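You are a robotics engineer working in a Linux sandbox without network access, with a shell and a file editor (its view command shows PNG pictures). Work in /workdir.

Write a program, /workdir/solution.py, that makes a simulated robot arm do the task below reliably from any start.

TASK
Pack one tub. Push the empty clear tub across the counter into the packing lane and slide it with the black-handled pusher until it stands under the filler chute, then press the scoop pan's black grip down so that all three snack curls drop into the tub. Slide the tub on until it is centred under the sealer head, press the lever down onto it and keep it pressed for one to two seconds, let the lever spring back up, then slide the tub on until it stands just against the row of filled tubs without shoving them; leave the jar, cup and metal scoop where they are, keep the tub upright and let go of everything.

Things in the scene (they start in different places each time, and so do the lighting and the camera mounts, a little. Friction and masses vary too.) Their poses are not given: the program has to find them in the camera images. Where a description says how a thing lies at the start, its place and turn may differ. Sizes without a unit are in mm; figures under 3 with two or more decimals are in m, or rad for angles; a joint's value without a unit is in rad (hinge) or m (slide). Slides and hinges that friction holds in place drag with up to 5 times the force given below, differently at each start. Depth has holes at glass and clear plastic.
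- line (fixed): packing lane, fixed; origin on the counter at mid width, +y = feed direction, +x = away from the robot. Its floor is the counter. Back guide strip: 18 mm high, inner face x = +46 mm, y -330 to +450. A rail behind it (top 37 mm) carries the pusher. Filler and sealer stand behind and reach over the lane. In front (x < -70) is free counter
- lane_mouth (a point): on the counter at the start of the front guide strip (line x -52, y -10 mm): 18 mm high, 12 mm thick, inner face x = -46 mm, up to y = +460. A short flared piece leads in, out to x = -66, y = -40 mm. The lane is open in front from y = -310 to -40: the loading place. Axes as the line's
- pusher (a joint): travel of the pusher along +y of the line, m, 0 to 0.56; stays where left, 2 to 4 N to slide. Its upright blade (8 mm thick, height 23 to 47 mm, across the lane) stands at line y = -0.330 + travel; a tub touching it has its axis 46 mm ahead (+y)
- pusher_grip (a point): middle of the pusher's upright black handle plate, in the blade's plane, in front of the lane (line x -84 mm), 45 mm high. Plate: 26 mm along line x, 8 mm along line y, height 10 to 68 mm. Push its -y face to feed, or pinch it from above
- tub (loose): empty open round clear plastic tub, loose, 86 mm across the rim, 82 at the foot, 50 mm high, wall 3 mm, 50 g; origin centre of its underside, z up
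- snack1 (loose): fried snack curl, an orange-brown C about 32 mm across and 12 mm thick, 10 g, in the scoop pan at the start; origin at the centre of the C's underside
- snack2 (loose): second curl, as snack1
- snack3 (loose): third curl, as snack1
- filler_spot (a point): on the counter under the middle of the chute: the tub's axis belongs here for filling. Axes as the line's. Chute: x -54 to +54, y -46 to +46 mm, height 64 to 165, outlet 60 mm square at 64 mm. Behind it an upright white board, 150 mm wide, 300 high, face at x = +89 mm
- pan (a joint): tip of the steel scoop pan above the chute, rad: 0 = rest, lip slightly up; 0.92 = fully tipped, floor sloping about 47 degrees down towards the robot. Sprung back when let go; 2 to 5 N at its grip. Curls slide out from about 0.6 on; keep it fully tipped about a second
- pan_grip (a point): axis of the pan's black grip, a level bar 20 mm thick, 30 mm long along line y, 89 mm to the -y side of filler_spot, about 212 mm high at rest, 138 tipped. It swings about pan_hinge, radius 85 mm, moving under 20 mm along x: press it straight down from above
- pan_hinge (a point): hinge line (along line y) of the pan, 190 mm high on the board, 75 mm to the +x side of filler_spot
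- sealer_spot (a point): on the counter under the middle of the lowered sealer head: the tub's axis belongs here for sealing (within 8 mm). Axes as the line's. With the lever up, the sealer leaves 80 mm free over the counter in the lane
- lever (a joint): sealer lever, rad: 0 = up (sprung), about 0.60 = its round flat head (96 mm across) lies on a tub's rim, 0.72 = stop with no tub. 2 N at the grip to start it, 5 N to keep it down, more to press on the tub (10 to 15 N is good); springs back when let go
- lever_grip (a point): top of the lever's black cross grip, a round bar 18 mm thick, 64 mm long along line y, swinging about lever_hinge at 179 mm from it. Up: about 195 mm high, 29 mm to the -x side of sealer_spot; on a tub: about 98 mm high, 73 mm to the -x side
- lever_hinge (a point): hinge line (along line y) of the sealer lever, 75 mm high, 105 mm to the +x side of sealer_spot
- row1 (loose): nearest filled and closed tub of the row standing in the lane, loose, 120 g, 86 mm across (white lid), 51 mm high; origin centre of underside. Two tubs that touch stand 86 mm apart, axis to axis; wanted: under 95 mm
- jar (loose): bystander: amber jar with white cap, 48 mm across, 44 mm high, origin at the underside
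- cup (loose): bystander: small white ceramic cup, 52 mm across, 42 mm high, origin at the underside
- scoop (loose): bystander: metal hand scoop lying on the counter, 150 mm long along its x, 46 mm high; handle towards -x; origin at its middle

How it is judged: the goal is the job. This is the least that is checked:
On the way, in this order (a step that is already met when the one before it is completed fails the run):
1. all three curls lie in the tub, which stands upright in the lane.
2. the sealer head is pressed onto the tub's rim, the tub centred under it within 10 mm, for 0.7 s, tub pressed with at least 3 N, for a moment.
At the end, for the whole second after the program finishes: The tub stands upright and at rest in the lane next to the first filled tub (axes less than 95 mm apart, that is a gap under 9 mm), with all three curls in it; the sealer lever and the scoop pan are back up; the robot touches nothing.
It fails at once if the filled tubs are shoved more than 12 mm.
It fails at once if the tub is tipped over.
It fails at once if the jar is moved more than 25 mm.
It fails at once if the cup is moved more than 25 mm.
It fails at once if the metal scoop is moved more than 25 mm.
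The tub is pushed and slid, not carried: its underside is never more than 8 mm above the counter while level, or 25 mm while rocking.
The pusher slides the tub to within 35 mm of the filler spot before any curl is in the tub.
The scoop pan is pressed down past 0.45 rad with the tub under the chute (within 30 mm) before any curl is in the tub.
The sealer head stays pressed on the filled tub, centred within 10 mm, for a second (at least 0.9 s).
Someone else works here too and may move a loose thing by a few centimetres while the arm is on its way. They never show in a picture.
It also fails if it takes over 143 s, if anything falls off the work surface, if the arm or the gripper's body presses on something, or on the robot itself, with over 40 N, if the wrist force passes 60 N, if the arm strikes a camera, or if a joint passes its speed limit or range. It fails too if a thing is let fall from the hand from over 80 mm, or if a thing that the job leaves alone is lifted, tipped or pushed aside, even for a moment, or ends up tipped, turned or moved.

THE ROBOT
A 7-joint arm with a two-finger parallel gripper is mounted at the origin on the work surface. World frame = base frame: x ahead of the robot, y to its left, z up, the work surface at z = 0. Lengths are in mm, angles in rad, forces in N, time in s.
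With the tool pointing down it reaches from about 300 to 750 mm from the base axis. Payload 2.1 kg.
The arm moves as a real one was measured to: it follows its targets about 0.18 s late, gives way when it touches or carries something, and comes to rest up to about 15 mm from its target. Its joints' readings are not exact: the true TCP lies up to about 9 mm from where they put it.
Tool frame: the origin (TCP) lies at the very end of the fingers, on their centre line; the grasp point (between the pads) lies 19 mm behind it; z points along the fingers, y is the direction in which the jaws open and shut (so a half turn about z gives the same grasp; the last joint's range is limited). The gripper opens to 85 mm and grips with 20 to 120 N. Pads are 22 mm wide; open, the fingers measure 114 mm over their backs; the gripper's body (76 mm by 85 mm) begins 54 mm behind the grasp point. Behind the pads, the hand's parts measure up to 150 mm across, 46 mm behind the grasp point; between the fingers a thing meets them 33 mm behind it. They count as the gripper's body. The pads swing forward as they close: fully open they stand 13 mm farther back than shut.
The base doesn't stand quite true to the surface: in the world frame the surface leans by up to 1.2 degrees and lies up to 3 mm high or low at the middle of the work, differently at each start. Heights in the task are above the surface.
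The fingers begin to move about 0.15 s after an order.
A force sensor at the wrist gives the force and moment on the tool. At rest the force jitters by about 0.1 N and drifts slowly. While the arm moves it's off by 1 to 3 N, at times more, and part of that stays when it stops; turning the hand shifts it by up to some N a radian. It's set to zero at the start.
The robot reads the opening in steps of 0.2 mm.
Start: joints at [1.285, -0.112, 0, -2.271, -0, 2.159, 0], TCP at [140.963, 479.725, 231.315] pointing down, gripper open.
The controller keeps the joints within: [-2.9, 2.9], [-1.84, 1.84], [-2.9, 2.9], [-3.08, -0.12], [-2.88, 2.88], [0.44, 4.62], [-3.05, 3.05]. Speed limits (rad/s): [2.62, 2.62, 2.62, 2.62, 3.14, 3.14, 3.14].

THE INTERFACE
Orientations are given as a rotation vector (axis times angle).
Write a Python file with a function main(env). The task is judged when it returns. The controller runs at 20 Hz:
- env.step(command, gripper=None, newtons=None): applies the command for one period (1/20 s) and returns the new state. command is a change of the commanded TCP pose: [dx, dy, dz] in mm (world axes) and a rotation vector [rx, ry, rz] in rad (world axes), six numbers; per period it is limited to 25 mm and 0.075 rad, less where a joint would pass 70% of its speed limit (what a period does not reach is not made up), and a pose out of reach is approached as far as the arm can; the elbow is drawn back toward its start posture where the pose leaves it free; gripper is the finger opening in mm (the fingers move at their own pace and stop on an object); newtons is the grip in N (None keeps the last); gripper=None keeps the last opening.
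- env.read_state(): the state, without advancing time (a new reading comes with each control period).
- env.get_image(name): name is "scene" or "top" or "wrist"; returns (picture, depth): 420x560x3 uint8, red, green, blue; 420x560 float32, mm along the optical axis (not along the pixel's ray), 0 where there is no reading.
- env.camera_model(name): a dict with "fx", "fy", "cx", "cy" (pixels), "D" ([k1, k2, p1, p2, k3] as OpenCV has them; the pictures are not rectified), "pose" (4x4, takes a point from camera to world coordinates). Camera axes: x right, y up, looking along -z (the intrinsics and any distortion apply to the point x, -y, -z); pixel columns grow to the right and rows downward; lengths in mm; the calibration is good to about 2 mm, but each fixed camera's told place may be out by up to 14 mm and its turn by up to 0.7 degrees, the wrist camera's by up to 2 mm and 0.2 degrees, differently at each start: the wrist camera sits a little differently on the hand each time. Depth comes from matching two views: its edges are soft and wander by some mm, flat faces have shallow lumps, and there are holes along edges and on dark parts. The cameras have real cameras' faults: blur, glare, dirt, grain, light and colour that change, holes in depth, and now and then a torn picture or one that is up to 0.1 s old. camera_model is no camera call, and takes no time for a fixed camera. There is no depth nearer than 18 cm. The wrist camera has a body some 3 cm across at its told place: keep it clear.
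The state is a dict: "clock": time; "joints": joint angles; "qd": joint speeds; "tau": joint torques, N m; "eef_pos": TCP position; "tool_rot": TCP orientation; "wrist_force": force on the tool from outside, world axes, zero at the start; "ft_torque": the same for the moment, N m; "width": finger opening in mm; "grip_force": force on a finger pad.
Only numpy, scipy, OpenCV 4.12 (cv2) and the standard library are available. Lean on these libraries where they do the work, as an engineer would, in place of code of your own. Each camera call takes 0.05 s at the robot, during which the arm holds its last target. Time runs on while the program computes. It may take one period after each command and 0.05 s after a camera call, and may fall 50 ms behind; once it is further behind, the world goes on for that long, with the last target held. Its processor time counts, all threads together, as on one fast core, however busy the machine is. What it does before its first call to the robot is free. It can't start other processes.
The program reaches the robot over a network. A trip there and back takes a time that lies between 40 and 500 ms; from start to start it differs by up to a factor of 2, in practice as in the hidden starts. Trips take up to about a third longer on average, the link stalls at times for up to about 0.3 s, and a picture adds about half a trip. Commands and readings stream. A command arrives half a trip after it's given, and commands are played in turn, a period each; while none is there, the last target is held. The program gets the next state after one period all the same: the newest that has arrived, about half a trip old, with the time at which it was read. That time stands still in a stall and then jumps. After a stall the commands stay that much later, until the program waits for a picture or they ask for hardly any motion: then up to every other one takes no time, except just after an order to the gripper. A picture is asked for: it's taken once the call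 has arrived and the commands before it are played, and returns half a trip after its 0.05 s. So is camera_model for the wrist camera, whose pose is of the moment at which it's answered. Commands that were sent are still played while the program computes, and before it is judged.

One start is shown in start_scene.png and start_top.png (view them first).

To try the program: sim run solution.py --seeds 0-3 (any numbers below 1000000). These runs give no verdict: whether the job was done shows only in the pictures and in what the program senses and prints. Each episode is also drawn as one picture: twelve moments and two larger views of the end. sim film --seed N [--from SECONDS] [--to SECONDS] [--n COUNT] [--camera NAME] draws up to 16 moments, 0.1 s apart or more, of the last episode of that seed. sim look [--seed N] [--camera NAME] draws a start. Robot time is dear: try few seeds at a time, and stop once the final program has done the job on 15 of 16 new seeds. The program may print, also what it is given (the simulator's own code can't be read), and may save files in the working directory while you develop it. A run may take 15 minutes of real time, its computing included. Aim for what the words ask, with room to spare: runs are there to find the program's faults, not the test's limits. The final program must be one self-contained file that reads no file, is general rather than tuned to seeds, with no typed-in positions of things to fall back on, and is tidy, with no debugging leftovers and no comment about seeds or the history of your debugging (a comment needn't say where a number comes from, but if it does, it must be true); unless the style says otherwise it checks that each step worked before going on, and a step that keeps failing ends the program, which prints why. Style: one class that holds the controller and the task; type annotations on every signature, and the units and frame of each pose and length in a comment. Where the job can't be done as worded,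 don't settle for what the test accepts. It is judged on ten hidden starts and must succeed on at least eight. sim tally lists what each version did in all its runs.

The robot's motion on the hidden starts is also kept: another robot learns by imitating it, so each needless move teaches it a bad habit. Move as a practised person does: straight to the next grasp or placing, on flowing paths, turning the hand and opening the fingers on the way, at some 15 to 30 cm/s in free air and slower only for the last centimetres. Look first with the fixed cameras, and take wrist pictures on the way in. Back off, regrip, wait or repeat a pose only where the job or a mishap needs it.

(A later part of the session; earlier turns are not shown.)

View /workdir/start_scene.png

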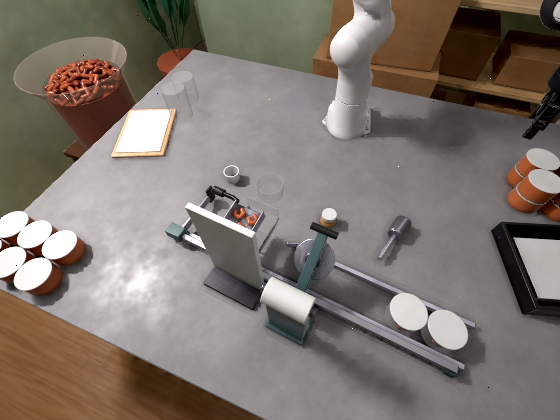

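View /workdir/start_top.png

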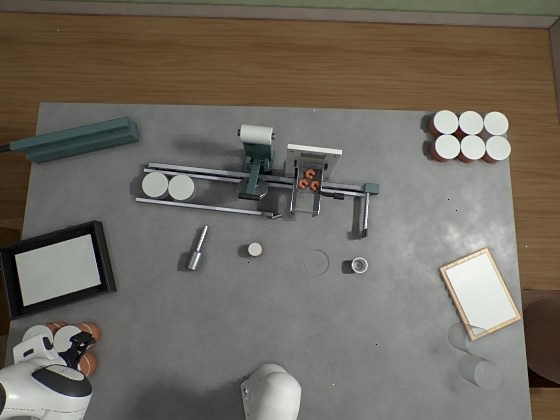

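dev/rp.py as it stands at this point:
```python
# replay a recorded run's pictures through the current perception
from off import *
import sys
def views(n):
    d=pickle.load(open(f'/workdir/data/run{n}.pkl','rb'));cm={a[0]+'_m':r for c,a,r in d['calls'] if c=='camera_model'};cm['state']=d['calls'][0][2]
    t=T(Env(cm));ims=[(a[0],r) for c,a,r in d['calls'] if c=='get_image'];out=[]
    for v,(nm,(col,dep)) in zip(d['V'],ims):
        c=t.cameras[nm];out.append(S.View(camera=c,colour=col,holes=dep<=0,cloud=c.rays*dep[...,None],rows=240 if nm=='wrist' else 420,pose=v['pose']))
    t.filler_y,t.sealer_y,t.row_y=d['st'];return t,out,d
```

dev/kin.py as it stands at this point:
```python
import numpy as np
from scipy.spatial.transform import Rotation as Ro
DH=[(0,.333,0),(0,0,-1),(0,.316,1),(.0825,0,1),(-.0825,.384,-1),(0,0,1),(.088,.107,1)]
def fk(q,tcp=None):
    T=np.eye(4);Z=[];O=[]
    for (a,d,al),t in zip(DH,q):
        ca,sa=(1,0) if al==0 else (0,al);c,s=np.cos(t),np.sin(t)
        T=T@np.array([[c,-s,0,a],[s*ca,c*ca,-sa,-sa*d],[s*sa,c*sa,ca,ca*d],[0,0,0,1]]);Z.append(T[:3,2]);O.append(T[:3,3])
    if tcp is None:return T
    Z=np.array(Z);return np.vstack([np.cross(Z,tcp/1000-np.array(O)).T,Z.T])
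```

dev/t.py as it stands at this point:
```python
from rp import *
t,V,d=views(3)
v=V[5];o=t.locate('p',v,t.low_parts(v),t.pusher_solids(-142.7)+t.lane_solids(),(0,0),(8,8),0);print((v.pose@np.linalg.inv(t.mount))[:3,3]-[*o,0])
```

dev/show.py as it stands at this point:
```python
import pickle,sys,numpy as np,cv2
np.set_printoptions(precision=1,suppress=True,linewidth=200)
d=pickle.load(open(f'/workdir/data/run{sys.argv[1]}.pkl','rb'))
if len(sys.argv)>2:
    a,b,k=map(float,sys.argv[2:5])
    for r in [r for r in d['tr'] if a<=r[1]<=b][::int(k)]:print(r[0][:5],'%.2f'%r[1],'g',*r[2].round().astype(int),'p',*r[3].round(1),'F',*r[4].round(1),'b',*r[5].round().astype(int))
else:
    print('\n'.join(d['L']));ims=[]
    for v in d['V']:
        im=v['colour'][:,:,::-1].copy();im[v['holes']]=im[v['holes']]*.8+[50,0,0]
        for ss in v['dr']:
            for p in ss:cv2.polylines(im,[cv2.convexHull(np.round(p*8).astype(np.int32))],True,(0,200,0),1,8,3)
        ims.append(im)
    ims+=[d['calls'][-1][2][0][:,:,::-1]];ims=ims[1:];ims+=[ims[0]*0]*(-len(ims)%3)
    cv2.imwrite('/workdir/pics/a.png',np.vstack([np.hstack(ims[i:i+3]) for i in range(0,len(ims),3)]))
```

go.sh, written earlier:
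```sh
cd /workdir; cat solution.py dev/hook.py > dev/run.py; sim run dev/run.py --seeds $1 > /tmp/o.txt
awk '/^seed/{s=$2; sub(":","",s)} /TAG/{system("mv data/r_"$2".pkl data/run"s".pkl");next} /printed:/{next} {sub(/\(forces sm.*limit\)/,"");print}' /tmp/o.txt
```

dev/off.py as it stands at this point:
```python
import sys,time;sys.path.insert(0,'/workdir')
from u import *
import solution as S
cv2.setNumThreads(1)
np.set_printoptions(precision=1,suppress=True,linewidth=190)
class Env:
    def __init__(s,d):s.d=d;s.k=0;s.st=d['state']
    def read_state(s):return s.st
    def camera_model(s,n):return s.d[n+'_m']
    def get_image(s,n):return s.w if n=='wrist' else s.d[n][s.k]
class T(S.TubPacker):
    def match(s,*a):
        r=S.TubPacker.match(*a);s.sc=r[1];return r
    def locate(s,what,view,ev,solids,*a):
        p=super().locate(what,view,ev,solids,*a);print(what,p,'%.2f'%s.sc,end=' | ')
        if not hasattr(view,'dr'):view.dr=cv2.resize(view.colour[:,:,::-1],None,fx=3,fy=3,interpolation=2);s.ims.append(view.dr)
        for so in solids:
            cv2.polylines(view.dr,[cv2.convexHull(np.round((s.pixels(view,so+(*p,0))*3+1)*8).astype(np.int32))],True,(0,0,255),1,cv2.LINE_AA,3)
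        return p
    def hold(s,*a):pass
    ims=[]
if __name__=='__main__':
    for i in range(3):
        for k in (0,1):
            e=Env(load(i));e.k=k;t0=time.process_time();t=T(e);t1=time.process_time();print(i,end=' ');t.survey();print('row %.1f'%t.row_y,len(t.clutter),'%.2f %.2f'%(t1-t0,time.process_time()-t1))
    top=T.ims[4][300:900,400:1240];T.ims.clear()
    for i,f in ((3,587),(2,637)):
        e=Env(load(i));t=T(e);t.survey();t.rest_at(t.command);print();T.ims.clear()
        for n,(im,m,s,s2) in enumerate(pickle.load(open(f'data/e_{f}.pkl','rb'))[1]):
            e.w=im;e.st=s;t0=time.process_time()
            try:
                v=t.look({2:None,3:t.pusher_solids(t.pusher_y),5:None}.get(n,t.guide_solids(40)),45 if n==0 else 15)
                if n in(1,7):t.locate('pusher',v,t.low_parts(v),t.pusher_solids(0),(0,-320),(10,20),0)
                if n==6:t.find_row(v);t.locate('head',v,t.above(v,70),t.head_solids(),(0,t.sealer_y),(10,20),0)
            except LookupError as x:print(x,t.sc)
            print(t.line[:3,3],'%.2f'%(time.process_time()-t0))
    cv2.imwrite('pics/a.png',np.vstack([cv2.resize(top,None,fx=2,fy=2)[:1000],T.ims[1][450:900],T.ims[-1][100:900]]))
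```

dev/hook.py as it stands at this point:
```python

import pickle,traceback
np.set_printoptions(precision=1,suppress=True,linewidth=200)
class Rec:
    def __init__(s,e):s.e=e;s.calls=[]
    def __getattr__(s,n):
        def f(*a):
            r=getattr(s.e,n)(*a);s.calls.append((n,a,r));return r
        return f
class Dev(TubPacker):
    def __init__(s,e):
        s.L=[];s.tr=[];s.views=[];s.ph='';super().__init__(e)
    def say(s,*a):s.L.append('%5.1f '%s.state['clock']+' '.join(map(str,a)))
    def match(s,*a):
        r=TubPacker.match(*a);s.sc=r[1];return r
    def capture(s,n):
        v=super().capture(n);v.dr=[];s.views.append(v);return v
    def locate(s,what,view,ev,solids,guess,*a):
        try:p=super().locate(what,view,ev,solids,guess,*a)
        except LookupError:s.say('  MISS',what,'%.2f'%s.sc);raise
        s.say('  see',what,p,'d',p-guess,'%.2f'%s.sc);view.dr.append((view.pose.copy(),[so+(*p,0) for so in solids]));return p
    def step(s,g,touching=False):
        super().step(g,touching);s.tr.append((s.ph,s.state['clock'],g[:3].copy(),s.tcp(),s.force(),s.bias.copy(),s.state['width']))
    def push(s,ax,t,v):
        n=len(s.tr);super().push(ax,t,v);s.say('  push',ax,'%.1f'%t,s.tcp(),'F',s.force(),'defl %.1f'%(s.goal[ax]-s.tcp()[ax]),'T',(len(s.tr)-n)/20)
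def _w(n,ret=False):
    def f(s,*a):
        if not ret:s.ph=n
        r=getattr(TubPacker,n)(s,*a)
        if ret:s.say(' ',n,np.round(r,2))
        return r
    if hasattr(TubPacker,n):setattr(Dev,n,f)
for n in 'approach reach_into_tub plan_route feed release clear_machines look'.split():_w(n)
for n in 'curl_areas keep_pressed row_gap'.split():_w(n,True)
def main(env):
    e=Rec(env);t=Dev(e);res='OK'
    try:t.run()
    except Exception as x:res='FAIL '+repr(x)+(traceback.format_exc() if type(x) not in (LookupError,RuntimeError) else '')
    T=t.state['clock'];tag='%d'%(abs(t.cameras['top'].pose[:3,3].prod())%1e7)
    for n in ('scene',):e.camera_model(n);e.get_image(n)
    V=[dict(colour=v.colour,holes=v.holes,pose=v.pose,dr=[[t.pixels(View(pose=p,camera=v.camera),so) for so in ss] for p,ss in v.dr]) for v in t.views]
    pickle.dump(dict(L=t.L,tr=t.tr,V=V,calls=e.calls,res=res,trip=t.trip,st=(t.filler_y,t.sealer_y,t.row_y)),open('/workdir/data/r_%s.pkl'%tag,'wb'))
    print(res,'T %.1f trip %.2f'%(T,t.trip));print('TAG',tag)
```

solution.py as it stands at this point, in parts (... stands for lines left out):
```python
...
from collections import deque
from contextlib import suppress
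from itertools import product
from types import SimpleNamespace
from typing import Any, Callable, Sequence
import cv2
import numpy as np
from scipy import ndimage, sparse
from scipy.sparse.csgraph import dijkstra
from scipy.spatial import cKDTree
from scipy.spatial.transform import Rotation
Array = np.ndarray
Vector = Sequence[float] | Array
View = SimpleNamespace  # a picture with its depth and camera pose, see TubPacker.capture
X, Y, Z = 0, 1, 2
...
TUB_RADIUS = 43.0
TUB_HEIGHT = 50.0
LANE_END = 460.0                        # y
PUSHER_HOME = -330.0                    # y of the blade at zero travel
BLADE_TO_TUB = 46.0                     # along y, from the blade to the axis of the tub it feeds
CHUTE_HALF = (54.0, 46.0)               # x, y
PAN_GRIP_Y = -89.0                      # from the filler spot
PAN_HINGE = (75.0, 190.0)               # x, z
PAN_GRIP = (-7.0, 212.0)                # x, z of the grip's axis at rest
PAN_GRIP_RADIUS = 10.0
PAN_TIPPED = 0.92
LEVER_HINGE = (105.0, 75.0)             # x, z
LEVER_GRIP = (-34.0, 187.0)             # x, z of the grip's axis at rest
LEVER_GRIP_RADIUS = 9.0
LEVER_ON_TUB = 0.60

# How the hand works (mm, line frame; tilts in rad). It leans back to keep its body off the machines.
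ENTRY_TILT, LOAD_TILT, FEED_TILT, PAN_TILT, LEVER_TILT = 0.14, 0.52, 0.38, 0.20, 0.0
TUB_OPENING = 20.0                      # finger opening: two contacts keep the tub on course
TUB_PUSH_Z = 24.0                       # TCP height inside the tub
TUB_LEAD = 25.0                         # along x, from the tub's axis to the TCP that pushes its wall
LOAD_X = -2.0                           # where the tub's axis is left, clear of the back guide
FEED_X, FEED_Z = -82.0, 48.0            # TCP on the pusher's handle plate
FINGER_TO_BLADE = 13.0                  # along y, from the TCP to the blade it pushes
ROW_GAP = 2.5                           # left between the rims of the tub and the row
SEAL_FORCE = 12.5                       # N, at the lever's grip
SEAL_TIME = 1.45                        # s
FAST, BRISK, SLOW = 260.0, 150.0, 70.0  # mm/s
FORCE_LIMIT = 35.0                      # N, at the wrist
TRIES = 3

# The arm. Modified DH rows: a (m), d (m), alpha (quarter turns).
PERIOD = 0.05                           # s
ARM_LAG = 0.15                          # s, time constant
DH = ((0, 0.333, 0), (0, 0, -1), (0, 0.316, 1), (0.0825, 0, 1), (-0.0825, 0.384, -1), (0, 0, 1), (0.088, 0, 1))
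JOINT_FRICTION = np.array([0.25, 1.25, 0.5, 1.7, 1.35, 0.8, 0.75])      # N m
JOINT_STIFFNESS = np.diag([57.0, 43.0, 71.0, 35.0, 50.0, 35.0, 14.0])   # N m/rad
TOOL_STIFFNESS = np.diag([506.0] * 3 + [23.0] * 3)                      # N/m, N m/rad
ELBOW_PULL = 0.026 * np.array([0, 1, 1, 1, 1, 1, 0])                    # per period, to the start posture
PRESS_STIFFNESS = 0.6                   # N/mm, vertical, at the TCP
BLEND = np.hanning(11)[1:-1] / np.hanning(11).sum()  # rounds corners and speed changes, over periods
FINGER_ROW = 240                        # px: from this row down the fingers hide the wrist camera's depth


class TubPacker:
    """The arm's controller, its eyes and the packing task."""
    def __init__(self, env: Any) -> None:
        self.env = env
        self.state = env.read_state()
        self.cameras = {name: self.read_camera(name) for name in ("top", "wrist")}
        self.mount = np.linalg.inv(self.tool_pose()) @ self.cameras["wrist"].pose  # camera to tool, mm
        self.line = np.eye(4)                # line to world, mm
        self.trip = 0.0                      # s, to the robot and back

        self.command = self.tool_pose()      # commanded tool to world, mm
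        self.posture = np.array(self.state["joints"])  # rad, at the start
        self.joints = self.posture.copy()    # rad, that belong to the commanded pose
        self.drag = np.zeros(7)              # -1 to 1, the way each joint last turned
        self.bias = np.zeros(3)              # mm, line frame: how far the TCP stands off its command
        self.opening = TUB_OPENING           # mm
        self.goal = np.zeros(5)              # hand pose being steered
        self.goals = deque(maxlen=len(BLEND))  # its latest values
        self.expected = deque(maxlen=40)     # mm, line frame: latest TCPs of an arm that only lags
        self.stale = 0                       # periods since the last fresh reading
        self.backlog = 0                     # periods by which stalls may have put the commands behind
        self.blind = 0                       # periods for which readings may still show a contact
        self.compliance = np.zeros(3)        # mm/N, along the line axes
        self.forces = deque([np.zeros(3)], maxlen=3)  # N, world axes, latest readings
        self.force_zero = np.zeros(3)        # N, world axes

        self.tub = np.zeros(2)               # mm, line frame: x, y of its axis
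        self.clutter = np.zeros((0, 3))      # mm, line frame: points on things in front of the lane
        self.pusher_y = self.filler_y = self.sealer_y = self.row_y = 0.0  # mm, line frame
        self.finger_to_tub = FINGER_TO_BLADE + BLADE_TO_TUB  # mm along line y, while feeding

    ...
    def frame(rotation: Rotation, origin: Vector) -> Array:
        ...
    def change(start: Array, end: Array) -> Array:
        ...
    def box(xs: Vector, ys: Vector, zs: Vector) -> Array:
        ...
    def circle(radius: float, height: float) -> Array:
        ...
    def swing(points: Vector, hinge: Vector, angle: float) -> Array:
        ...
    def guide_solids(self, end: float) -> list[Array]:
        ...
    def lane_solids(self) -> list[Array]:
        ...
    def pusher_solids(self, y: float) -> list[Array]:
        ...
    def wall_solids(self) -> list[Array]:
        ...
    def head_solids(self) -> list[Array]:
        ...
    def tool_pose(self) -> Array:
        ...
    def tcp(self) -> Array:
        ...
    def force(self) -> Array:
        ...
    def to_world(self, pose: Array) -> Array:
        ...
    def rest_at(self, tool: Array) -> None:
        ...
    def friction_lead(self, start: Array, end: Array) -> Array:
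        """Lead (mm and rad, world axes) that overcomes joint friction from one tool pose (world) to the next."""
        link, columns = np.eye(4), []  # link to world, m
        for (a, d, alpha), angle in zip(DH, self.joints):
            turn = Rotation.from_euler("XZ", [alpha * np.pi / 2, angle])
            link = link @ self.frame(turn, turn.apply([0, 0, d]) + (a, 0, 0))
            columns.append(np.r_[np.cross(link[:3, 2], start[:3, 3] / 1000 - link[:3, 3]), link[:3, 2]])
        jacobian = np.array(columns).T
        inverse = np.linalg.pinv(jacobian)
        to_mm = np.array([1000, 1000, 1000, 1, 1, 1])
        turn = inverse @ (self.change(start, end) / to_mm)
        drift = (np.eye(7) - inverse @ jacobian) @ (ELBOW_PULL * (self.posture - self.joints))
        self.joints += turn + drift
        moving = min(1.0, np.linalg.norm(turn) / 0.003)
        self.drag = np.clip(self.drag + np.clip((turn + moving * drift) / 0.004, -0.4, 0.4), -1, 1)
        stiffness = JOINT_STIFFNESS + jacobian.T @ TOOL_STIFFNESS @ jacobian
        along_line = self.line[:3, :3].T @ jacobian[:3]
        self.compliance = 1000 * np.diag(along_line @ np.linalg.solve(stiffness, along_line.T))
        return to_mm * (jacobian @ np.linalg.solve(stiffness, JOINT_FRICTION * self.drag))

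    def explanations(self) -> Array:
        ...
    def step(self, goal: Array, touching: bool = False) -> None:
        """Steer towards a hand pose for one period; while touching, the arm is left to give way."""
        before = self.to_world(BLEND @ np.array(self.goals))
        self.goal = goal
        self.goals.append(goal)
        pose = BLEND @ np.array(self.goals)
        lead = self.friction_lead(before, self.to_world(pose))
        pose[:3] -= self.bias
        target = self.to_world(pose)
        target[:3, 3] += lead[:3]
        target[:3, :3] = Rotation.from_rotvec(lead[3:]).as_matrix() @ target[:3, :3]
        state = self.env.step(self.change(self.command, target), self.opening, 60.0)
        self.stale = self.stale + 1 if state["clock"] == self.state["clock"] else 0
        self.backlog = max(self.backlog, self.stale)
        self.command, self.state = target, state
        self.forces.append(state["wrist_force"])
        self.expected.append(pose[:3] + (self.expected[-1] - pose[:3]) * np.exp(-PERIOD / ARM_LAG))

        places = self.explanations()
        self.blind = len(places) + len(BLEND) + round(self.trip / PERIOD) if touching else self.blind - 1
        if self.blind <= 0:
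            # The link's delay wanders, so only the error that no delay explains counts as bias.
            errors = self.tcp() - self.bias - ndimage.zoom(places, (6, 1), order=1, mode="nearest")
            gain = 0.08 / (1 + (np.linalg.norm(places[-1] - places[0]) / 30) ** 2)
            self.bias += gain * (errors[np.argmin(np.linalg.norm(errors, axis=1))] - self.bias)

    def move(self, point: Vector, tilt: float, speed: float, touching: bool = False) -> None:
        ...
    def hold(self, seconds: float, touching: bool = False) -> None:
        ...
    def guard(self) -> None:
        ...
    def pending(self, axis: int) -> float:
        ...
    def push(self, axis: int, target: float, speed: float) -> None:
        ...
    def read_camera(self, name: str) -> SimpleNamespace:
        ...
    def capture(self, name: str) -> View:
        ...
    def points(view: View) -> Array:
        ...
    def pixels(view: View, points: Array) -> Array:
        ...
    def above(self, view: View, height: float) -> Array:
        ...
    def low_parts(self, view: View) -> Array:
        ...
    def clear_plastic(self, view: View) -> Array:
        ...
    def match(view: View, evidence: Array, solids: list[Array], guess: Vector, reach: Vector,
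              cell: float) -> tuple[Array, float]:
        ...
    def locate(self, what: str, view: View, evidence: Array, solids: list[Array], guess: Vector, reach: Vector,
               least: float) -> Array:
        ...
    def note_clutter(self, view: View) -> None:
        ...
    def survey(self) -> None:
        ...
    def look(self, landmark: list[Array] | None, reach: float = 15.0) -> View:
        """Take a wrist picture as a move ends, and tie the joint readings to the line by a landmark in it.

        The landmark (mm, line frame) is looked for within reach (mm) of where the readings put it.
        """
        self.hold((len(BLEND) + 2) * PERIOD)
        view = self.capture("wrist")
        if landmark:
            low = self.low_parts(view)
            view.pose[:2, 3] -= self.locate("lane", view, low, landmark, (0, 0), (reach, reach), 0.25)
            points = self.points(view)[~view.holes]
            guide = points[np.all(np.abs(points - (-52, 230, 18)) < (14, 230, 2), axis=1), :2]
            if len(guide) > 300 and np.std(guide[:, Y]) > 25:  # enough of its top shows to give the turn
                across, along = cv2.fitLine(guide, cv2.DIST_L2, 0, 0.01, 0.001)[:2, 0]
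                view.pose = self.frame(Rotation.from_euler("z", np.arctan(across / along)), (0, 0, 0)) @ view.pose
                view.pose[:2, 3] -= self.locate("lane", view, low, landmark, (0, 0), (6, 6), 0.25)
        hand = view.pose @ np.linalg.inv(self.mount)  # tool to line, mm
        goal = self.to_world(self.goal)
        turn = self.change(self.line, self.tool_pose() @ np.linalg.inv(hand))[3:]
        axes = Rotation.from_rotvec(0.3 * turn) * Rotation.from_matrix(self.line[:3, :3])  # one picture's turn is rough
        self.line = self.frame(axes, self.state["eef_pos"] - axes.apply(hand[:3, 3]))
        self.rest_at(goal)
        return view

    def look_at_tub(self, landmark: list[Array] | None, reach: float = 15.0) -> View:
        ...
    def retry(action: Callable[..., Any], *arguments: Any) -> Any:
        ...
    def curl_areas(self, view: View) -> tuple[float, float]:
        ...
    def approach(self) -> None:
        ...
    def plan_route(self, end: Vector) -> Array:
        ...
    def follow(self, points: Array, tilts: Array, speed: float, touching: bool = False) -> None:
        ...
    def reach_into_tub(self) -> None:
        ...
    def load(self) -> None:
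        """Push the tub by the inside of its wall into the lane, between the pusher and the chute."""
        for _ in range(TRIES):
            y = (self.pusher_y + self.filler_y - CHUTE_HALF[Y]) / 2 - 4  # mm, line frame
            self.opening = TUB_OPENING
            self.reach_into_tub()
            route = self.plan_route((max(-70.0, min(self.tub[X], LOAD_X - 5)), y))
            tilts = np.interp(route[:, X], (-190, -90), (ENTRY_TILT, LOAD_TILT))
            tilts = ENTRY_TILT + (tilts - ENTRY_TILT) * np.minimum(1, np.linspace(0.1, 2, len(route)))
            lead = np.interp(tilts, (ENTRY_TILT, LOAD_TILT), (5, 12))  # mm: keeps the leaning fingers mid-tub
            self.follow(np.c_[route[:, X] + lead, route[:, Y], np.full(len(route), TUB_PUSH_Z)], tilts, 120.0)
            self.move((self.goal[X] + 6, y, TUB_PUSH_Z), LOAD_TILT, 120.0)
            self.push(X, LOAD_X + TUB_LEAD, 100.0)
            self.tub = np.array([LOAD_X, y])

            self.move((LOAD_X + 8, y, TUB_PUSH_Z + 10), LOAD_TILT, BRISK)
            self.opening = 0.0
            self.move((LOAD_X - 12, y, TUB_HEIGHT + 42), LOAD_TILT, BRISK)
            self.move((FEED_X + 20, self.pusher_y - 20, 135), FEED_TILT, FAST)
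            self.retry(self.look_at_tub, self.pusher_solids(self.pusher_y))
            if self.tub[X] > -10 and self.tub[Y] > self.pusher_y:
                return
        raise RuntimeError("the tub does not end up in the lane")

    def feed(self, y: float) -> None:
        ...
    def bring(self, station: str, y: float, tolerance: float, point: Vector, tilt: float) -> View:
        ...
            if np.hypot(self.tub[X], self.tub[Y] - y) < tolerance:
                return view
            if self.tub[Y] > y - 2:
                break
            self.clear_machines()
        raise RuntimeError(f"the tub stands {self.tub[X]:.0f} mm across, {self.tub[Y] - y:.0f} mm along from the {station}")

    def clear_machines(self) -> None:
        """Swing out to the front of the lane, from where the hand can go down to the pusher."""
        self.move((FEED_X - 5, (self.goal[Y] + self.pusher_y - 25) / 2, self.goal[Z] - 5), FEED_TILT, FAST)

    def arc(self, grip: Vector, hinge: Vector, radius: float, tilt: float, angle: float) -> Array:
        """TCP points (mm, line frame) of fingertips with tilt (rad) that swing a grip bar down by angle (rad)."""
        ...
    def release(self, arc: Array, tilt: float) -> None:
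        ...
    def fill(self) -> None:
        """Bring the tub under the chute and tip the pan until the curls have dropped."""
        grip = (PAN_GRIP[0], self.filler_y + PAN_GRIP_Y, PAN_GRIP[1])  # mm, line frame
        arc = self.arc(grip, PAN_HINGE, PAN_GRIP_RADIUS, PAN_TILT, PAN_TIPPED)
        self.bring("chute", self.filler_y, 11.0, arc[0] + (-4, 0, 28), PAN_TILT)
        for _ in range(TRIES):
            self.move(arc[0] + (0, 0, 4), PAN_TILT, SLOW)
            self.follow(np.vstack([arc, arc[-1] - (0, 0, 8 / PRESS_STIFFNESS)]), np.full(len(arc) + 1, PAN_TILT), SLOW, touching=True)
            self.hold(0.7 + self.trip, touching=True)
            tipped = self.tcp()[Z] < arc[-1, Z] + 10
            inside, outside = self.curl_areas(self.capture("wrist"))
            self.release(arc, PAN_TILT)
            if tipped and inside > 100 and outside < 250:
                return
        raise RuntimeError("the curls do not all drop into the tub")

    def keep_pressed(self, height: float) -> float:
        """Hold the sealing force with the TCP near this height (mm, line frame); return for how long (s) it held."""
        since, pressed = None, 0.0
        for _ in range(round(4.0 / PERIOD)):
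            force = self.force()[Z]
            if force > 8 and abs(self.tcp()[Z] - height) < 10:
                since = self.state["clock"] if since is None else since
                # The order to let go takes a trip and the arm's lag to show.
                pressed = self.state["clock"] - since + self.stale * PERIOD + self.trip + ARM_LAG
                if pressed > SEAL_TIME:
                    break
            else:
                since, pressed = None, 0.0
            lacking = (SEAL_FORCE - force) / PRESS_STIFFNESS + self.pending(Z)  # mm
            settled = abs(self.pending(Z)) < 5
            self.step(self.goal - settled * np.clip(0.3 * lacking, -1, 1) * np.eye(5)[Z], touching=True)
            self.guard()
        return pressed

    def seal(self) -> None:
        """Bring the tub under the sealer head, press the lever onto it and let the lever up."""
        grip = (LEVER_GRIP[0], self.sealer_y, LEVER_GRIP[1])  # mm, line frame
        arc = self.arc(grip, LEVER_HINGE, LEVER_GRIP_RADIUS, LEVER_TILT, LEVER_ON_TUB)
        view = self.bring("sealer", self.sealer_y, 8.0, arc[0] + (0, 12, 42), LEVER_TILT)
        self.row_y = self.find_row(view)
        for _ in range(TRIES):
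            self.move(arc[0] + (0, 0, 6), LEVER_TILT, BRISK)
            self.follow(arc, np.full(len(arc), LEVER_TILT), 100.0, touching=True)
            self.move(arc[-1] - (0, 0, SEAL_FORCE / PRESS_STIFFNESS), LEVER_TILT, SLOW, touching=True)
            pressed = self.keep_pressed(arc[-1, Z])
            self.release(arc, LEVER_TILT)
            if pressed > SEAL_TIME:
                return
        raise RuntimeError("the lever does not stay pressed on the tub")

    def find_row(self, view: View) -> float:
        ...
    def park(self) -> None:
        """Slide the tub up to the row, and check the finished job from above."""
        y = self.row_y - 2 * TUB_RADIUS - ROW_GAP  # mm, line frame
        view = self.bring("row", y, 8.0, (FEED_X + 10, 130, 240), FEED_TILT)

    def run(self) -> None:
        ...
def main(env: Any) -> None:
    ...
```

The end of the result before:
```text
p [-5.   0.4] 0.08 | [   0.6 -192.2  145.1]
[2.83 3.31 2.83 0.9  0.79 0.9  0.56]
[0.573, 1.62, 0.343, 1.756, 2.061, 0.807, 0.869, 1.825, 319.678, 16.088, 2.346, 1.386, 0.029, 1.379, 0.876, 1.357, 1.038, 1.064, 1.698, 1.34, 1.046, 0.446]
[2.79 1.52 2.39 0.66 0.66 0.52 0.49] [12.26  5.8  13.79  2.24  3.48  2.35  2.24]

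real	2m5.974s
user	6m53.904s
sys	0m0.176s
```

```bash
cd /workdir; cat > dev/bl.py <<'E'
from rp import *
from kin import fk,Ro
import io,contextlib
np.set_printoptions(precision=1)
def play(Q,w):
    s=np.zeros(7)
    for dq in np.diff(Q,axis=0):s=np.clip(s+dq/w,-1,1)
    return s
rows=[]
with contextlib.redirect_stdout(io.StringIO()):
  for i,f in ((3,587),(2,637)):
    e=Env(load(i));t=T(e);t.survey();t.rest_at(t.command);log,pics,_=pickle.load(open(f'data/e_{f}.pkl','rb'))
    for n,(im,m,s,s2) in enumerate(pics):
        e.w=im;e.st=s;lm={2:None,3:None,5:None}.get(n,t.guide_solids(40));v=t.look(lm,45 if n==0 else 15)
        rows.append((i,v.pose@np.linalg.inv(t.mount),s,np.array([l[2]['joints'] for l in log if l[2]['clock']<s['clock']]+[s['joints']]),[bool(lm)]*2+[1,1,1,n in(0,1,6)]))
  for i in map(int,sys.argv[1:]):
    t,V,d=views(i);k=0;Q=[]
    for j,(c,a,r) in enumerate(d['calls']):
        if c=='step':Q.append(r['joints'])
        if c=='get_image' and k<len(V):
            if a[0]=='wrist':
                s=d['calls'][j+1][2];n=len(d['V'][k]['dr']);rows.append((i,V[k].pose@np.linalg.inv(t.mount),s,np.array(Q+[s['joints']]),[n>1]*2+[1,1,1,n>2]))
            k+=1
seeds=sorted({r[0] for r in rows});L={}
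for i,H,s,Q,m in rows:L.setdefault(i,t.frame(Ro.from_rotvec(s['tool_rot']),s['eef_pos'])@np.linalg.inv(H))
def fit(w,useb,usef,pr=False):
    A=[];b=[];M=[]
    for i,H,s,Q,m in rows:
        e=t.change(t.frame(Ro.from_rotvec(s['tool_rot']),s['eef_pos']),L[i]@H)*[1,1,1,1e3,1e3,1e3];J=fk(s['joints'],s['eef_pos']);a=np.zeros((6,13*len(seeds)+15));o=13*seeds.index(i)
        p=(s['eef_pos']-[550,0,0])/1e3;a[:,o:o+6]=np.eye(6);a[:3,o+3:o+6]=np.cross(np.eye(3),p).T;a[:,o+6:o+13]=J
        a[:,-15:-8]=J*play(Q,w)*useb;a[:,-8:-1]=J*(J[:3].T@s['wrist_force'])*usef;a[:,-1]=J@s['qd'];A.append(a);b.append(e);M.append(m)
    A=np.vstack(A);b=np.ravel(b);M=np.ravel(M)>0;reg=np.diag(([.01]*6+[.25]*7)*len(seeds)+[.1]*7+[.7]*7+[.01])
    x=np.linalg.lstsq(np.vstack([A[M],reg]),np.r_[b[M],np.zeros(len(reg))],rcond=None)[0];r=np.where(M,b-A@x,np.nan).reshape(-1,6)
    print(w,useb,usef,np.sqrt(np.nanmean(r**2,0)),'b',x[-15:-8],'flex',x[-8:-1],'ms',x[-1:])
    if pr:
        for rr,bb,row in zip(r,b.reshape(-1,6),rows):print(row[0],bb,rr,play(row[3],w))
fit(.002,0,0)
for w in (.001,.003,.01,.03):fit(w,1,0);fit(w,1,1,w==.003 and len(rows)<30)
E
python3 dev/bl.py 3
```

```text
0.002 0 0 [1.4 3.1 2.3 4.7 4.3 1.5] b [0. 0. 0. 0. 0. 0. 0.] flex [0. 0. 0. 0. 0. 0. 0.] ms [-359.8]
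0.001 1 0 [1.8 2.7 2.3 3.9 4.2 1.7] b [ 2.  -1.7 -3.4  0.3  0.8 -0.7 -1.9] flex [0. 0. 0. 0. 0. 0. 0.] ms [-420.2]
0.001 1 1 [1.8 2.7 2.3 3.9 4.1 1.7] b [ 2.  -1.3 -3.3  0.5  0.7 -0.7 -1.9] flex [ 0.7 -0.5 -0.4  0.1 -0.8  0.3 -0. ] ms [-420.6]
0.003 1 0 [1.7 2.9 2.3 3.9 4.2 1.7] b [ 0.8 -1.7 -3.1  0.1  0.6 -1.  -2.3] flex [0. 0. 0. 0. 0. 0. 0.] ms [-398.1]
0.003 1 1 [1.8 2.9 2.3 3.9 4.1 1.7] b [ 0.9 -1.4 -3.1  0.4  0.5 -0.8 -2.3] flex [ 0.9 -0.5 -0.3  0.4 -0.7  0.3 -0. ] ms [-399.4]
3 [ 0.  0.  0.  0. -0.  0.] [ 0.5  2.4 -3.4 -0.8  7.2  0.1] [-1.  1.  1.  1. -1. -1.  1.]
3 [  1.4   2.1   5.    6.  -12.2  -2. ] [ 3.3  1.1 -1.4  3.5  3.1  3.8] [-1.   0.6  1.  -1.   0.4 -1.  -1. ]
3 [ 4.1  2.9  4.9 -9.7 -8.5 -7.1] [ nan  nan -0.9 -2.1  3.2  nan] [ 1.   1.  -0.5 -1.   1.   1.  -1. ]
3 [  2.7   2.5   9.   -7.1 -14.7  -7. ] [ nan  nan -2.3  0.8  2.6  nan] [-1.  1.  1.  1. -1. -1. -1.]
3 [ 0.7 -5.1  6.1 -8.1 -8.9 -7.1] [ 2.2  0.3 -0.7  1.5  0.3  nan] [ 1. -1.  1. -1. -1.  1.  1.]
3 [  3.8  -4.3   1.2 -12.3  -3.5  -7.2] [ nan  nan -3.6 -1.   6.9  nan] [ 1.  1. -1.  1. -1. -1.  1.]
3 [ 0.7 -3.3  2.1 -8.1 -4.9 -5.5] [ 1.9 -2.1 -1.   1.2  2.9 -2.2] [ 0.2 -1.  -1.   1.   1.  -1.  -1. ]
3 [ -0.8  -1.    6.9   2.5 -11.4  -6.2] [ 0.7  1.1 -2.9  1.1  4.7  nan] [-1.  1.  1.  1.  1. -1. -1.]
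2 [-0.  0.  0.  0.  0.  0.] [-0.2 -0.5 -0.3 -0.4  2.  -2.1] [-1.  1.  1.  1.  1. -1.  1.]
2 [-0.5  3.5  3.   7.8 -9.4 -1.5] [ 0.3  1.1  1.2  2.5 -2.3  1.2] [-1. -1.  1. -1. -1. -1. -1.]
2 [ 0.9  3.6  2.4 -8.2 -6.3 -9.2] [ nan  nan -0.2 -2.3  0.1  nan] [ 1.   1.   0.6 -1.   1.   1.  -1. ]
2 [ -1.1   2.9   4.8  -5.5 -11.5  -9.1] [ nan  nan -1.3  0.2  0.9  nan] [-1.   1.   1.   1.  -0.9 -1.  -1. ]
2 [-0.6 -3.1  3.3 -6.3 -6.5 -9.1] [ 1.1  0.3  1.1  0.3 -2.6  nan] [-0.5 -1.   1.  -1.  -1.   1.   1. ]
2 [ 3.  -2.8  0.1 -9.5 -1.4 -9.1] [ nan  nan -0.8 -0.3  1.9  nan] [ 1.  1. -1.  1. -1. -1.  1.]
2 [-0.2 -2.8  0.7 -5.5 -2.6 -5.7] [ 0.2 -0.5  1.  -0.6 -1.7  1.1] [-1. -1.  1. -1.  1. -1. -1.]
2 [-2.2 -0.1  4.6  4.2 -9.7 -8. ] [-1.5 -0.4 -0.7  0.4  1.7  nan] [-1.  1.  1.  1.  1. -1. -1.]
3 [ -2.5  -0.5   5.4   1.  -13.1  -2.3] [-1.1 -1.3  0.2  1.1 -2.  -1.2] [-1.  1. -1.  1.  1.  1. -1.]
3 [ 0.6 -1.2  6.3 -4.  -8.3 -9.7] [ nan  nan -0.1 -2.2  3.6  nan] [-1.  1. -1. -1.  1.  1. -1.]
3 [ -2.1  -7.7  11.2  -1.5 -20.2  -9.5] [-0.4 -3.  -0.5  7.2 -6.1  nan] [-1. -1. -1.  1. -1. -1. -1.]
3 [ -6.9   2.4  15.2 -35.2 -14.1 -10.5] [ -4.4   9.    6.1 -16.1  -3.1   nan] [ 1.  1. -1.  1. -1. -1.  1.]
3 [-4.4 -1.   7.9 -1.  -9.8 -9.5] [ nan  nan  0.3  0.7 -0.6  nan] [ 1.  -1.  -1.   1.   1.  -0.2 -1. ]
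3 [ -3.7  -3.9   5.9   0.4 -17.2  -2.4] [-2.2 -0.5  2.9  1.7 -8.5 -0.5] [ 1.  1.  1.  1.  1. -1.  1.]
3 [ -3.1  -2.6   6.8   6.9 -16.9  -5.7] [-0.8 -4.3  4.8  2.6 -7.3 -0.3] [-0.  1.  1.  1.  1. -1. -1.]
3 [ -2.3  -1.5   4.2   4.4 -13.1  -4.4] [ 0.3 -2.7  2.4  0.8 -5.9  0.3] [ 0.8  1.   1.   1.   1.  -1.  -1. ]
0.01 1 0 [1.7 3.  2.3 3.9 4.1 1.6] b [ 0.3 -1.9 -3.1 -0.1  0.3 -1.3 -2.4] flex [-0.  0.  0.  0.  0.  0.  0.] ms [-400.4]
0.01 1 1 [1.7 2.9 2.3 3.9 4.1 1.6] b [ 0.3 -1.5 -3.   0.3  0.1 -0.9 -2.4] flex [ 0.8 -0.6 -0.3  0.8 -0.7  0.2  0. ] ms [-402.6]
0.03 1 0 [1.6 3.1 2.3 4.1 4.  1.5] b [ 0.  -2.4 -2.3 -0.5 -0.1 -1.5 -2.2] flex [0. 0. 0. 0. 0. 0. 0.] ms [-394.1]
0.03 1 1 [1.6 3.1 2.2 3.9 4.  1.4] b [ 0.1 -2.3 -2.2 -0.1 -0.3 -1.  -2.1] flex [ 1.1 -0.8  0.2  0.7 -0.8 -0.2  0. ] ms [-398.1]
```

```bash
cd /workdir; cat > dev/t.py <<'E'
from rp import *
np.set_printoptions(precision=2)
t,V,d=views(3)
for v in V[1:]:
    z=t.points(v)[...,2][~v.holes];print(np.mean(abs(z)<1),np.mean(abs(z)<8),end=' | ')
print()
C=d['calls'];J=[j for j,c in enumerate(C) if c[0]=='get_image']
for j in J[3:5]:
    for c,a,s in C[j-6:j:2]+C[j+1:j+12:2]:print(c,s['clock'],s['eef_pos'],np.degrees(S.Rotation.from_rotvec(s['tool_rot']).as_euler('xyz')),s['qd'])
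v=V[4];cv2.imwrite('pics/a.png',np.hstack([col(t.points(v)[...,2],-6,6,v.holes) for v in V[3:6]]))
E
python3 dev/t.py
```

View /workdir/pics/a.png

```text
0.6522077988449941 0.8589909030510553 | 0.844198055096852 0.9707936882388404 | 0.7432116778550442 0.857239426815964 | 0.4576365098349246 0.6032582622151048 | 0.591633185602452 0.7209211779811954 | 0.5586060912422596 0.7225578162517377 | 0.5520644914973118 0.7213108597823161 | 0.5538652320141294 0.7224849217433784 | 
step 15.3583 [ 603.45 -244.12   60.67] [179.45 -31.66   1.7 ] [-0.38 -0.44  0.31 -0.24 -0.04 -0.23  0.03]
step 15.4167 [ 600.62 -244.87   69.37] [179.24 -31.64   1.97] [-0.28 -0.43  0.23 -0.2  -0.01 -0.23  0.04]
step 15.55 [ 594.79 -246.28   83.82] [179.03 -31.31   2.28] [-0.25 -0.29  0.18 -0.08 -0.   -0.32  0.03]
read_state 16.5583 [ 536.93 -344.32  135.26] [-178.87  -23.16   -0.24] [ 0.03 -0.   -0.02  0.   -0.    0.   -0.  ]
step 16.65 [ 537.12 -343.93  135.12] [-178.88  -23.14   -0.19] [ 0.01  0.   -0.01 -0.   -0.   -0.    0.  ]
step 16.725 [ 537.02 -344.04  135.04] [-178.88  -23.13   -0.2 ] [ 0.    0.   -0.01 -0.   -0.   -0.    0.  ]
step 16.825 [ 536.79 -344.37  134.98] [-178.89  -23.12   -0.23] [-0. -0. -0. -0.  0. -0.  0.]
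step 16.925 [ 536.65 -344.56  134.94] [-178.89  -23.11   -0.25] [-0. -0. -0. -0. -0.  0.  0.]
step 17.0583 [ 536.63 -344.59  134.93] [-178.89  -23.11   -0.25] [-0. -0.  0.  0. -0. -0. -0.]
step 23.9 [ 523.23 -174.78  118.39] [-178.7   -23.72   -0.88] [-0.86 -0.92  0.99  0.26  1.94 -1.   -1.35]
step 23.9917 [ 522.63 -179.21  142.06] [-178.33  -23.58   -1.18] [-0.08 -1.08  0.1   0.24  1.61 -1.15 -1.1 ]
step 24.0917 [ 520.19 -179.59  166.31] [-178.24  -23.22   -0.94] [ 0.11 -1.03 -0.2   0.18  0.71 -1.08 -0.37]
read_state 25.0333 [ 576.69 -187.57  245.03] [-179.82  -12.75    0.74] [ 0.07  0.01 -0.04  0.   -0.   -0.    0.02]
step 25.1333 [ 577.41 -185.47  245.13] [-179.79  -12.74    0.8 ] [ 0.05 -0.   -0.01  0.01 -0.   -0.01  0.03]
step 25.2333 [ 578.18 -183.74  245.5 ] [-179.76  -12.75    0.85] [ 0.02 -0.   -0.    0.01  0.   -0.    0.02]
step 25.3417 [ 578.51 -183.16  245.73] [-179.75  -12.76    0.86] [ 0.01  0.   -0.    0.   -0.   -0.    0.  ]
step 25.4417 [ 578.46 -183.39  245.77] [-179.76  -12.76    0.84] [ 0.    0.   -0.01  0.    0.   -0.    0.  ]
step 25.5417 [ 578.34 -183.71  245.76] [-179.75  -12.76    0.81] [ 0. -0. -0.  0.  0. -0.  0.]
```

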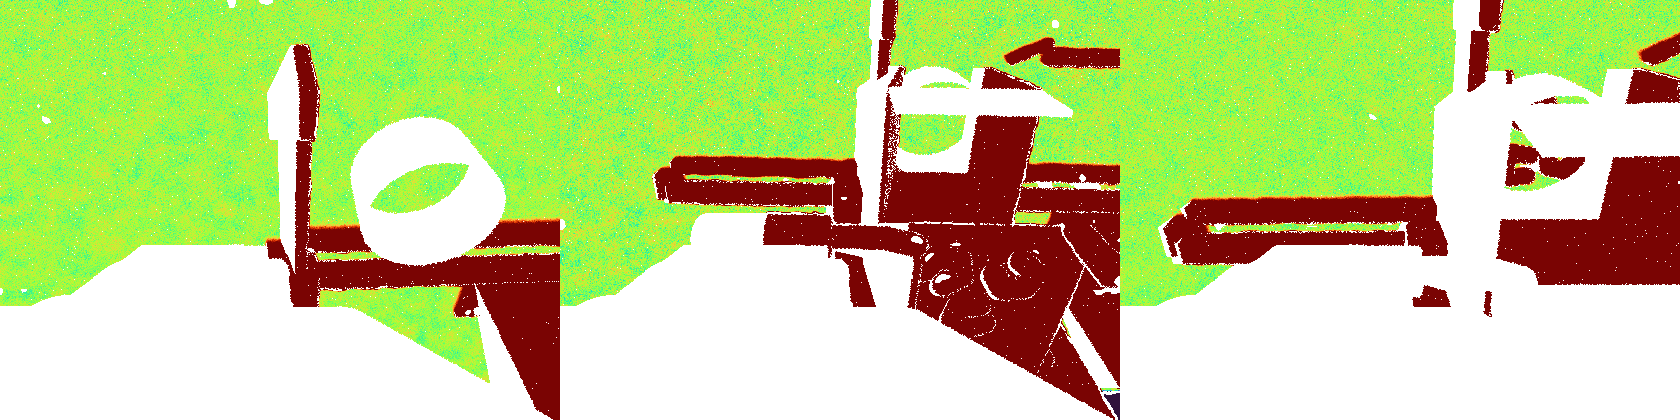

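```bash
cd /workdir; (cat dev/ed.py; cat <<'E'
rep("        self.compliance = np.zeros(3)        # mm/N, along the line axes\n","        self.trail = deque(maxlen=200)       # the latest states\n")
between("        along_line = ","        return to_mm * (jac","")
rep('''        self.forces.append(state["wrist_force"])\n''','''        self.forces.append(state["wrist_force"])\n        self.trail.append(state)\n''')
between('PRESS_STIFFNESS =','BLEND =','''COMPLIANCE = (0.9, 1.9, 0.95)           # mm/N at the TCP, along the line axes
''')
rep('[0.25, 1.25, 0.5, 1.7, 1.35, 0.8, 0.75])      #','[0.4, 1.3, 0.45, 1.55, 1.5, 0.75, 0.75])      #')
rep('TUB_LEAD = 25.0','TUB_LEAD = 27.0')
between('    def push(','    # ------','''    def push(self, axis: int, target: float, tolerance: float, speed: float) -> None:
        """Push along a line axis at up to speed (mm/s) until the TCP reads target, within tolerance (mm, line frame)."""
        for _ in range(round(12.0 / PERIOD)):
            tcp = self.tcp()
            if tcp[axis] > target - tolerance and tcp[Z] < self.goal[Z] + 12:
                return
            # Two cautious estimates (mm) of how far the arm gives way: from the force and from its lag.
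            by_force = -self.force()[axis] * COMPLIANCE[axis] - 2
            by_lag = self.goal[axis] - self.pending(axis) - tcp[axis] + tolerance / 3
            advance = np.clip(0.17 * (target + max(by_force, by_lag) - self.goal[axis]), 0.0, speed * PERIOD)
            self.step(self.goal + advance * np.eye(5)[axis], touching=True)
            self.guard()
        raise RuntimeError("a push did not reach its end")

''')
rep('self.hold((len(BLEND) + 2) * PERIOD)','self.hold(len(BLEND) * PERIOD + 2 * ARM_LAG)')
rep('LOAD_X + TUB_LEAD, 100.0','LOAD_X + TUB_LEAD, 4.0, 110.0')
between('    def feed(','    def clear_machines','''    def feed(self, y: float, tolerance: float) -> None:
        """Come down behind the pusher's handle and slide the tub's axis on to y (mm, line frame), within tolerance (mm)."""
        contact = self.pusher_y - self.finger_to_blade  # mm, line frame
        self.move((FEED_X, contact - 16, 95), FEED_TILT, FAST)
        self.move((FEED_X, contact - 16, FEED_Z), FEED_TILT, 120.0)
        self.move((FEED_X, contact, FEED_Z), FEED_TILT, SLOW)
        self.push(Y, y - BLADE_TO_TUB - self.finger_to_blade, tolerance, BRISK)
        self.tub[Y], self.pusher_y = y, y - BLADE_TO_TUB
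        clear = self.tcp()[Y] - 10  # mm, line frame
        self.move((FEED_X, clear, FEED_Z + 5), FEED_TILT, BRISK, touching=True)
        self.move((FEED_X, clear, 90), FEED_TILT, BRISK, touching=True)

    def bring(self, station: str, y: float, tolerance: float, point: Vector, tilt: float) -> View:
        """Feed the tub to y, within tolerance, and check it from a TCP point (mm, line frame) with tilt (rad)."""
        for _ in range(TRIES):
            self.feed(y, 0.35 * tolerance)
            self.move((FEED_X, (self.goal[Y] + point[Y]) / 2, point[Z] - 12), FEED_TILT, FAST)
            self.move(point, tilt, BRISK)
            view = self.retry(self.look_at_tub, self.guide_solids(40))
            self.pusher_y = self.locate("pusher", view, self.low_parts(view), self.pusher_solids(0),
                                        (0, self.pusher_y), (0, 25), 0.15)[Y]
            # The next feed counts from where the readings had the fingers when they left the pusher here.
            trail = (np.array([state["eef_pos"] for state in self.trail]) - self.line[:3, 3]) @ self.line[:3, :3]
            self.finger_to_blade = self.pusher_y - trail[trail[:, Z] < FEED_Z + 15, Y].max()
            if abs(self.tub[Y] - y) < tolerance:
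                return view
            if self.tub[Y] > y:
                break
            self.clear_machines()
        raise RuntimeError(f"the tub stands {self.tub[Y] - y:+.0f} mm from its place at the {station}")

''')
rep("self.finger_to_tub = FINGER_TO_BLADE + BLADE_TO_TUB  # mm along line y, while feeding","self.finger_to_blade = FINGER_TO_BLADE  # mm along line y, refined after each feed")
rep("(0, 0, 8 / PRESS_STIFFNESS)","(2, 0, 6 * COMPLIANCE[Z])")
rep("(SEAL_FORCE - force) / PRESS_STIFFNESS","(SEAL_FORCE - force) * COMPLIANCE[Z]");rep("SEAL_FORCE / PRESS_STIFFNESS","SEAL_FORCE * COMPLIANCE[Z]")
rep('self.sealer_y, 8.0','self.sealer_y, 7.0')
rep('"row", y, 8.0','"row", y, 4.5')
open('solution.py','w').write(s)
E
) | python3 -; sed -i 's/def push(s,ax,t,v)/def push(s,ax,t,*v)/; s/super().push(ax,t,v)/super().push(ax,t,*v)/; s/,(len(s.tr)-n)\/20)/,(len(s.tr)-n)\/20,"f2b %.1f"%s.finger_to_blade)/' dev/hook.py;  bash dev/go.sh 2-3; python3 dev/show.py 3 | grep -v lane;  python3 dev/show.py 2| grep -v lane
```

View /workdir/pics/a.png

```text
seed 2: ran (41.26 s, 0.2 s of it while the program computed)
  peaks : {'wrist_N': 34.3, 'joint_speed': 0.44}
    FAIL RuntimeError('a push did not reach its end') T 39.2 trip 0.38
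seed 3: ran (50.29 s, 0.21 s of it while the program computed)
  peaks : {'wrist_N': 21.39, 'joint_speed': 0.66}
    OK T 47.9 trip 0.43
seed 2 drawn, picture: /workdir/pics/film_19_2.png
seed 3 drawn, picture: /workdir/pics/film_19_3.png
2 run
  1.1   see pusher [   0.  -322.2] d [0.  7.8] 0.63
  1.1   see filler [   0.  -101.8] d [   0.  -101.8] 0.58
  1.1   see sealer [ 0.  84.5] d [  0.  -53.8] 0.72
  1.1   see tub [-201.9 -167.4] d [  -1.9 -117.4] 0.60
  5.4   see tub [-201.7 -165.7] d [0.2 1.8] 0.71
  7.6   see tub [-199.8 -162.3] d [1.8 3.3] 0.64
 12.8   push 0 25.0 [  21.3 -238.6   24.6] F [-0.7 -0.6  0.8] defl 2.7 T 2.3 f2b 13.0
 15.4   see tub [  -4.9 -243.6] d [-2.9 -4.6] 0.68
 19.0   push 1 -160.8 [ -82.3 -164.5   46.7] F [  0.3 -11.3  -2.9] defl 24.7 T 2.8 f2b 13.0
 22.1   see tub [ -4.4 -99.8] d [0.5 2. ] 0.31
 22.1   see pusher [   0.  -146.8] d [0. 1.] 0.31
 25.7   curl_areas [1004.8    0. ]
 32.1   push 1 25.4 [-85.   23.1  48. ] F [ -6.7 -10.7   7.9] defl 31.3 T 4.15 f2b 13.1
 35.3   see tub [-1.2 82.2] d [ 3.2 -2.2] 0.26
 35.3   see pusher [ 0. 36.] d [ 0.  -2.5] 0.57
 35.3   see row [  0.  291.1] d [ 0.  -0.5] 0.60
 38.6   keep_pressed 1.48
 45.1   push 1 148.5 [-87.1 147.1  43.9] F [-3.8 -9.9  5.1] defl 25.1 T 4.05 f2b 8.1
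 47.9   see tub [ -0.2 202.1] d [ 1.  -0.5] 0.54
 47.9   see pusher [  0.  155.8] d [ 0.  -0.8] 0.51
  0.8   see pusher [   0.  -318.5] d [ 0.  11.5] 0.53
  0.8   see filler [  0.  -94.2] d [  0.  -94.2] 0.58
  0.8   see sealer [ 0. 69.] d [  0.  -76.8] 0.72
  0.8   see tub [-170.6   34.7] d [29.4 84.7] 0.61
  4.5   see tub [-172.3   37. ] d [-1.8  2.2] 0.79
  6.7   see tub [-172.1   38.2] d [0.2 1.2] 0.67
 12.8   push 0 25.0 [  21.1 -231.6   25.1] F [0.1 0.7 0.7] defl 3.5 T 2.3 f2b 13.0
 15.3   see tub [  -4.2 -236.1] d [-2.2 -2.8] 0.68
 18.7   push 1 -153.2 [ -82.8 -157.    46.6] F [ 0.3 -4.  -0.8] defl 10.5 T 2.55 f2b 13.0
 21.6   see tub [ -2.2 -89.5] d [2.1 4.8] 0.28
 21.6   see pusher [   0.  -136.5] d [0.  3.8] 0.30
 24.9   curl_areas [1020.6    0. ]
```

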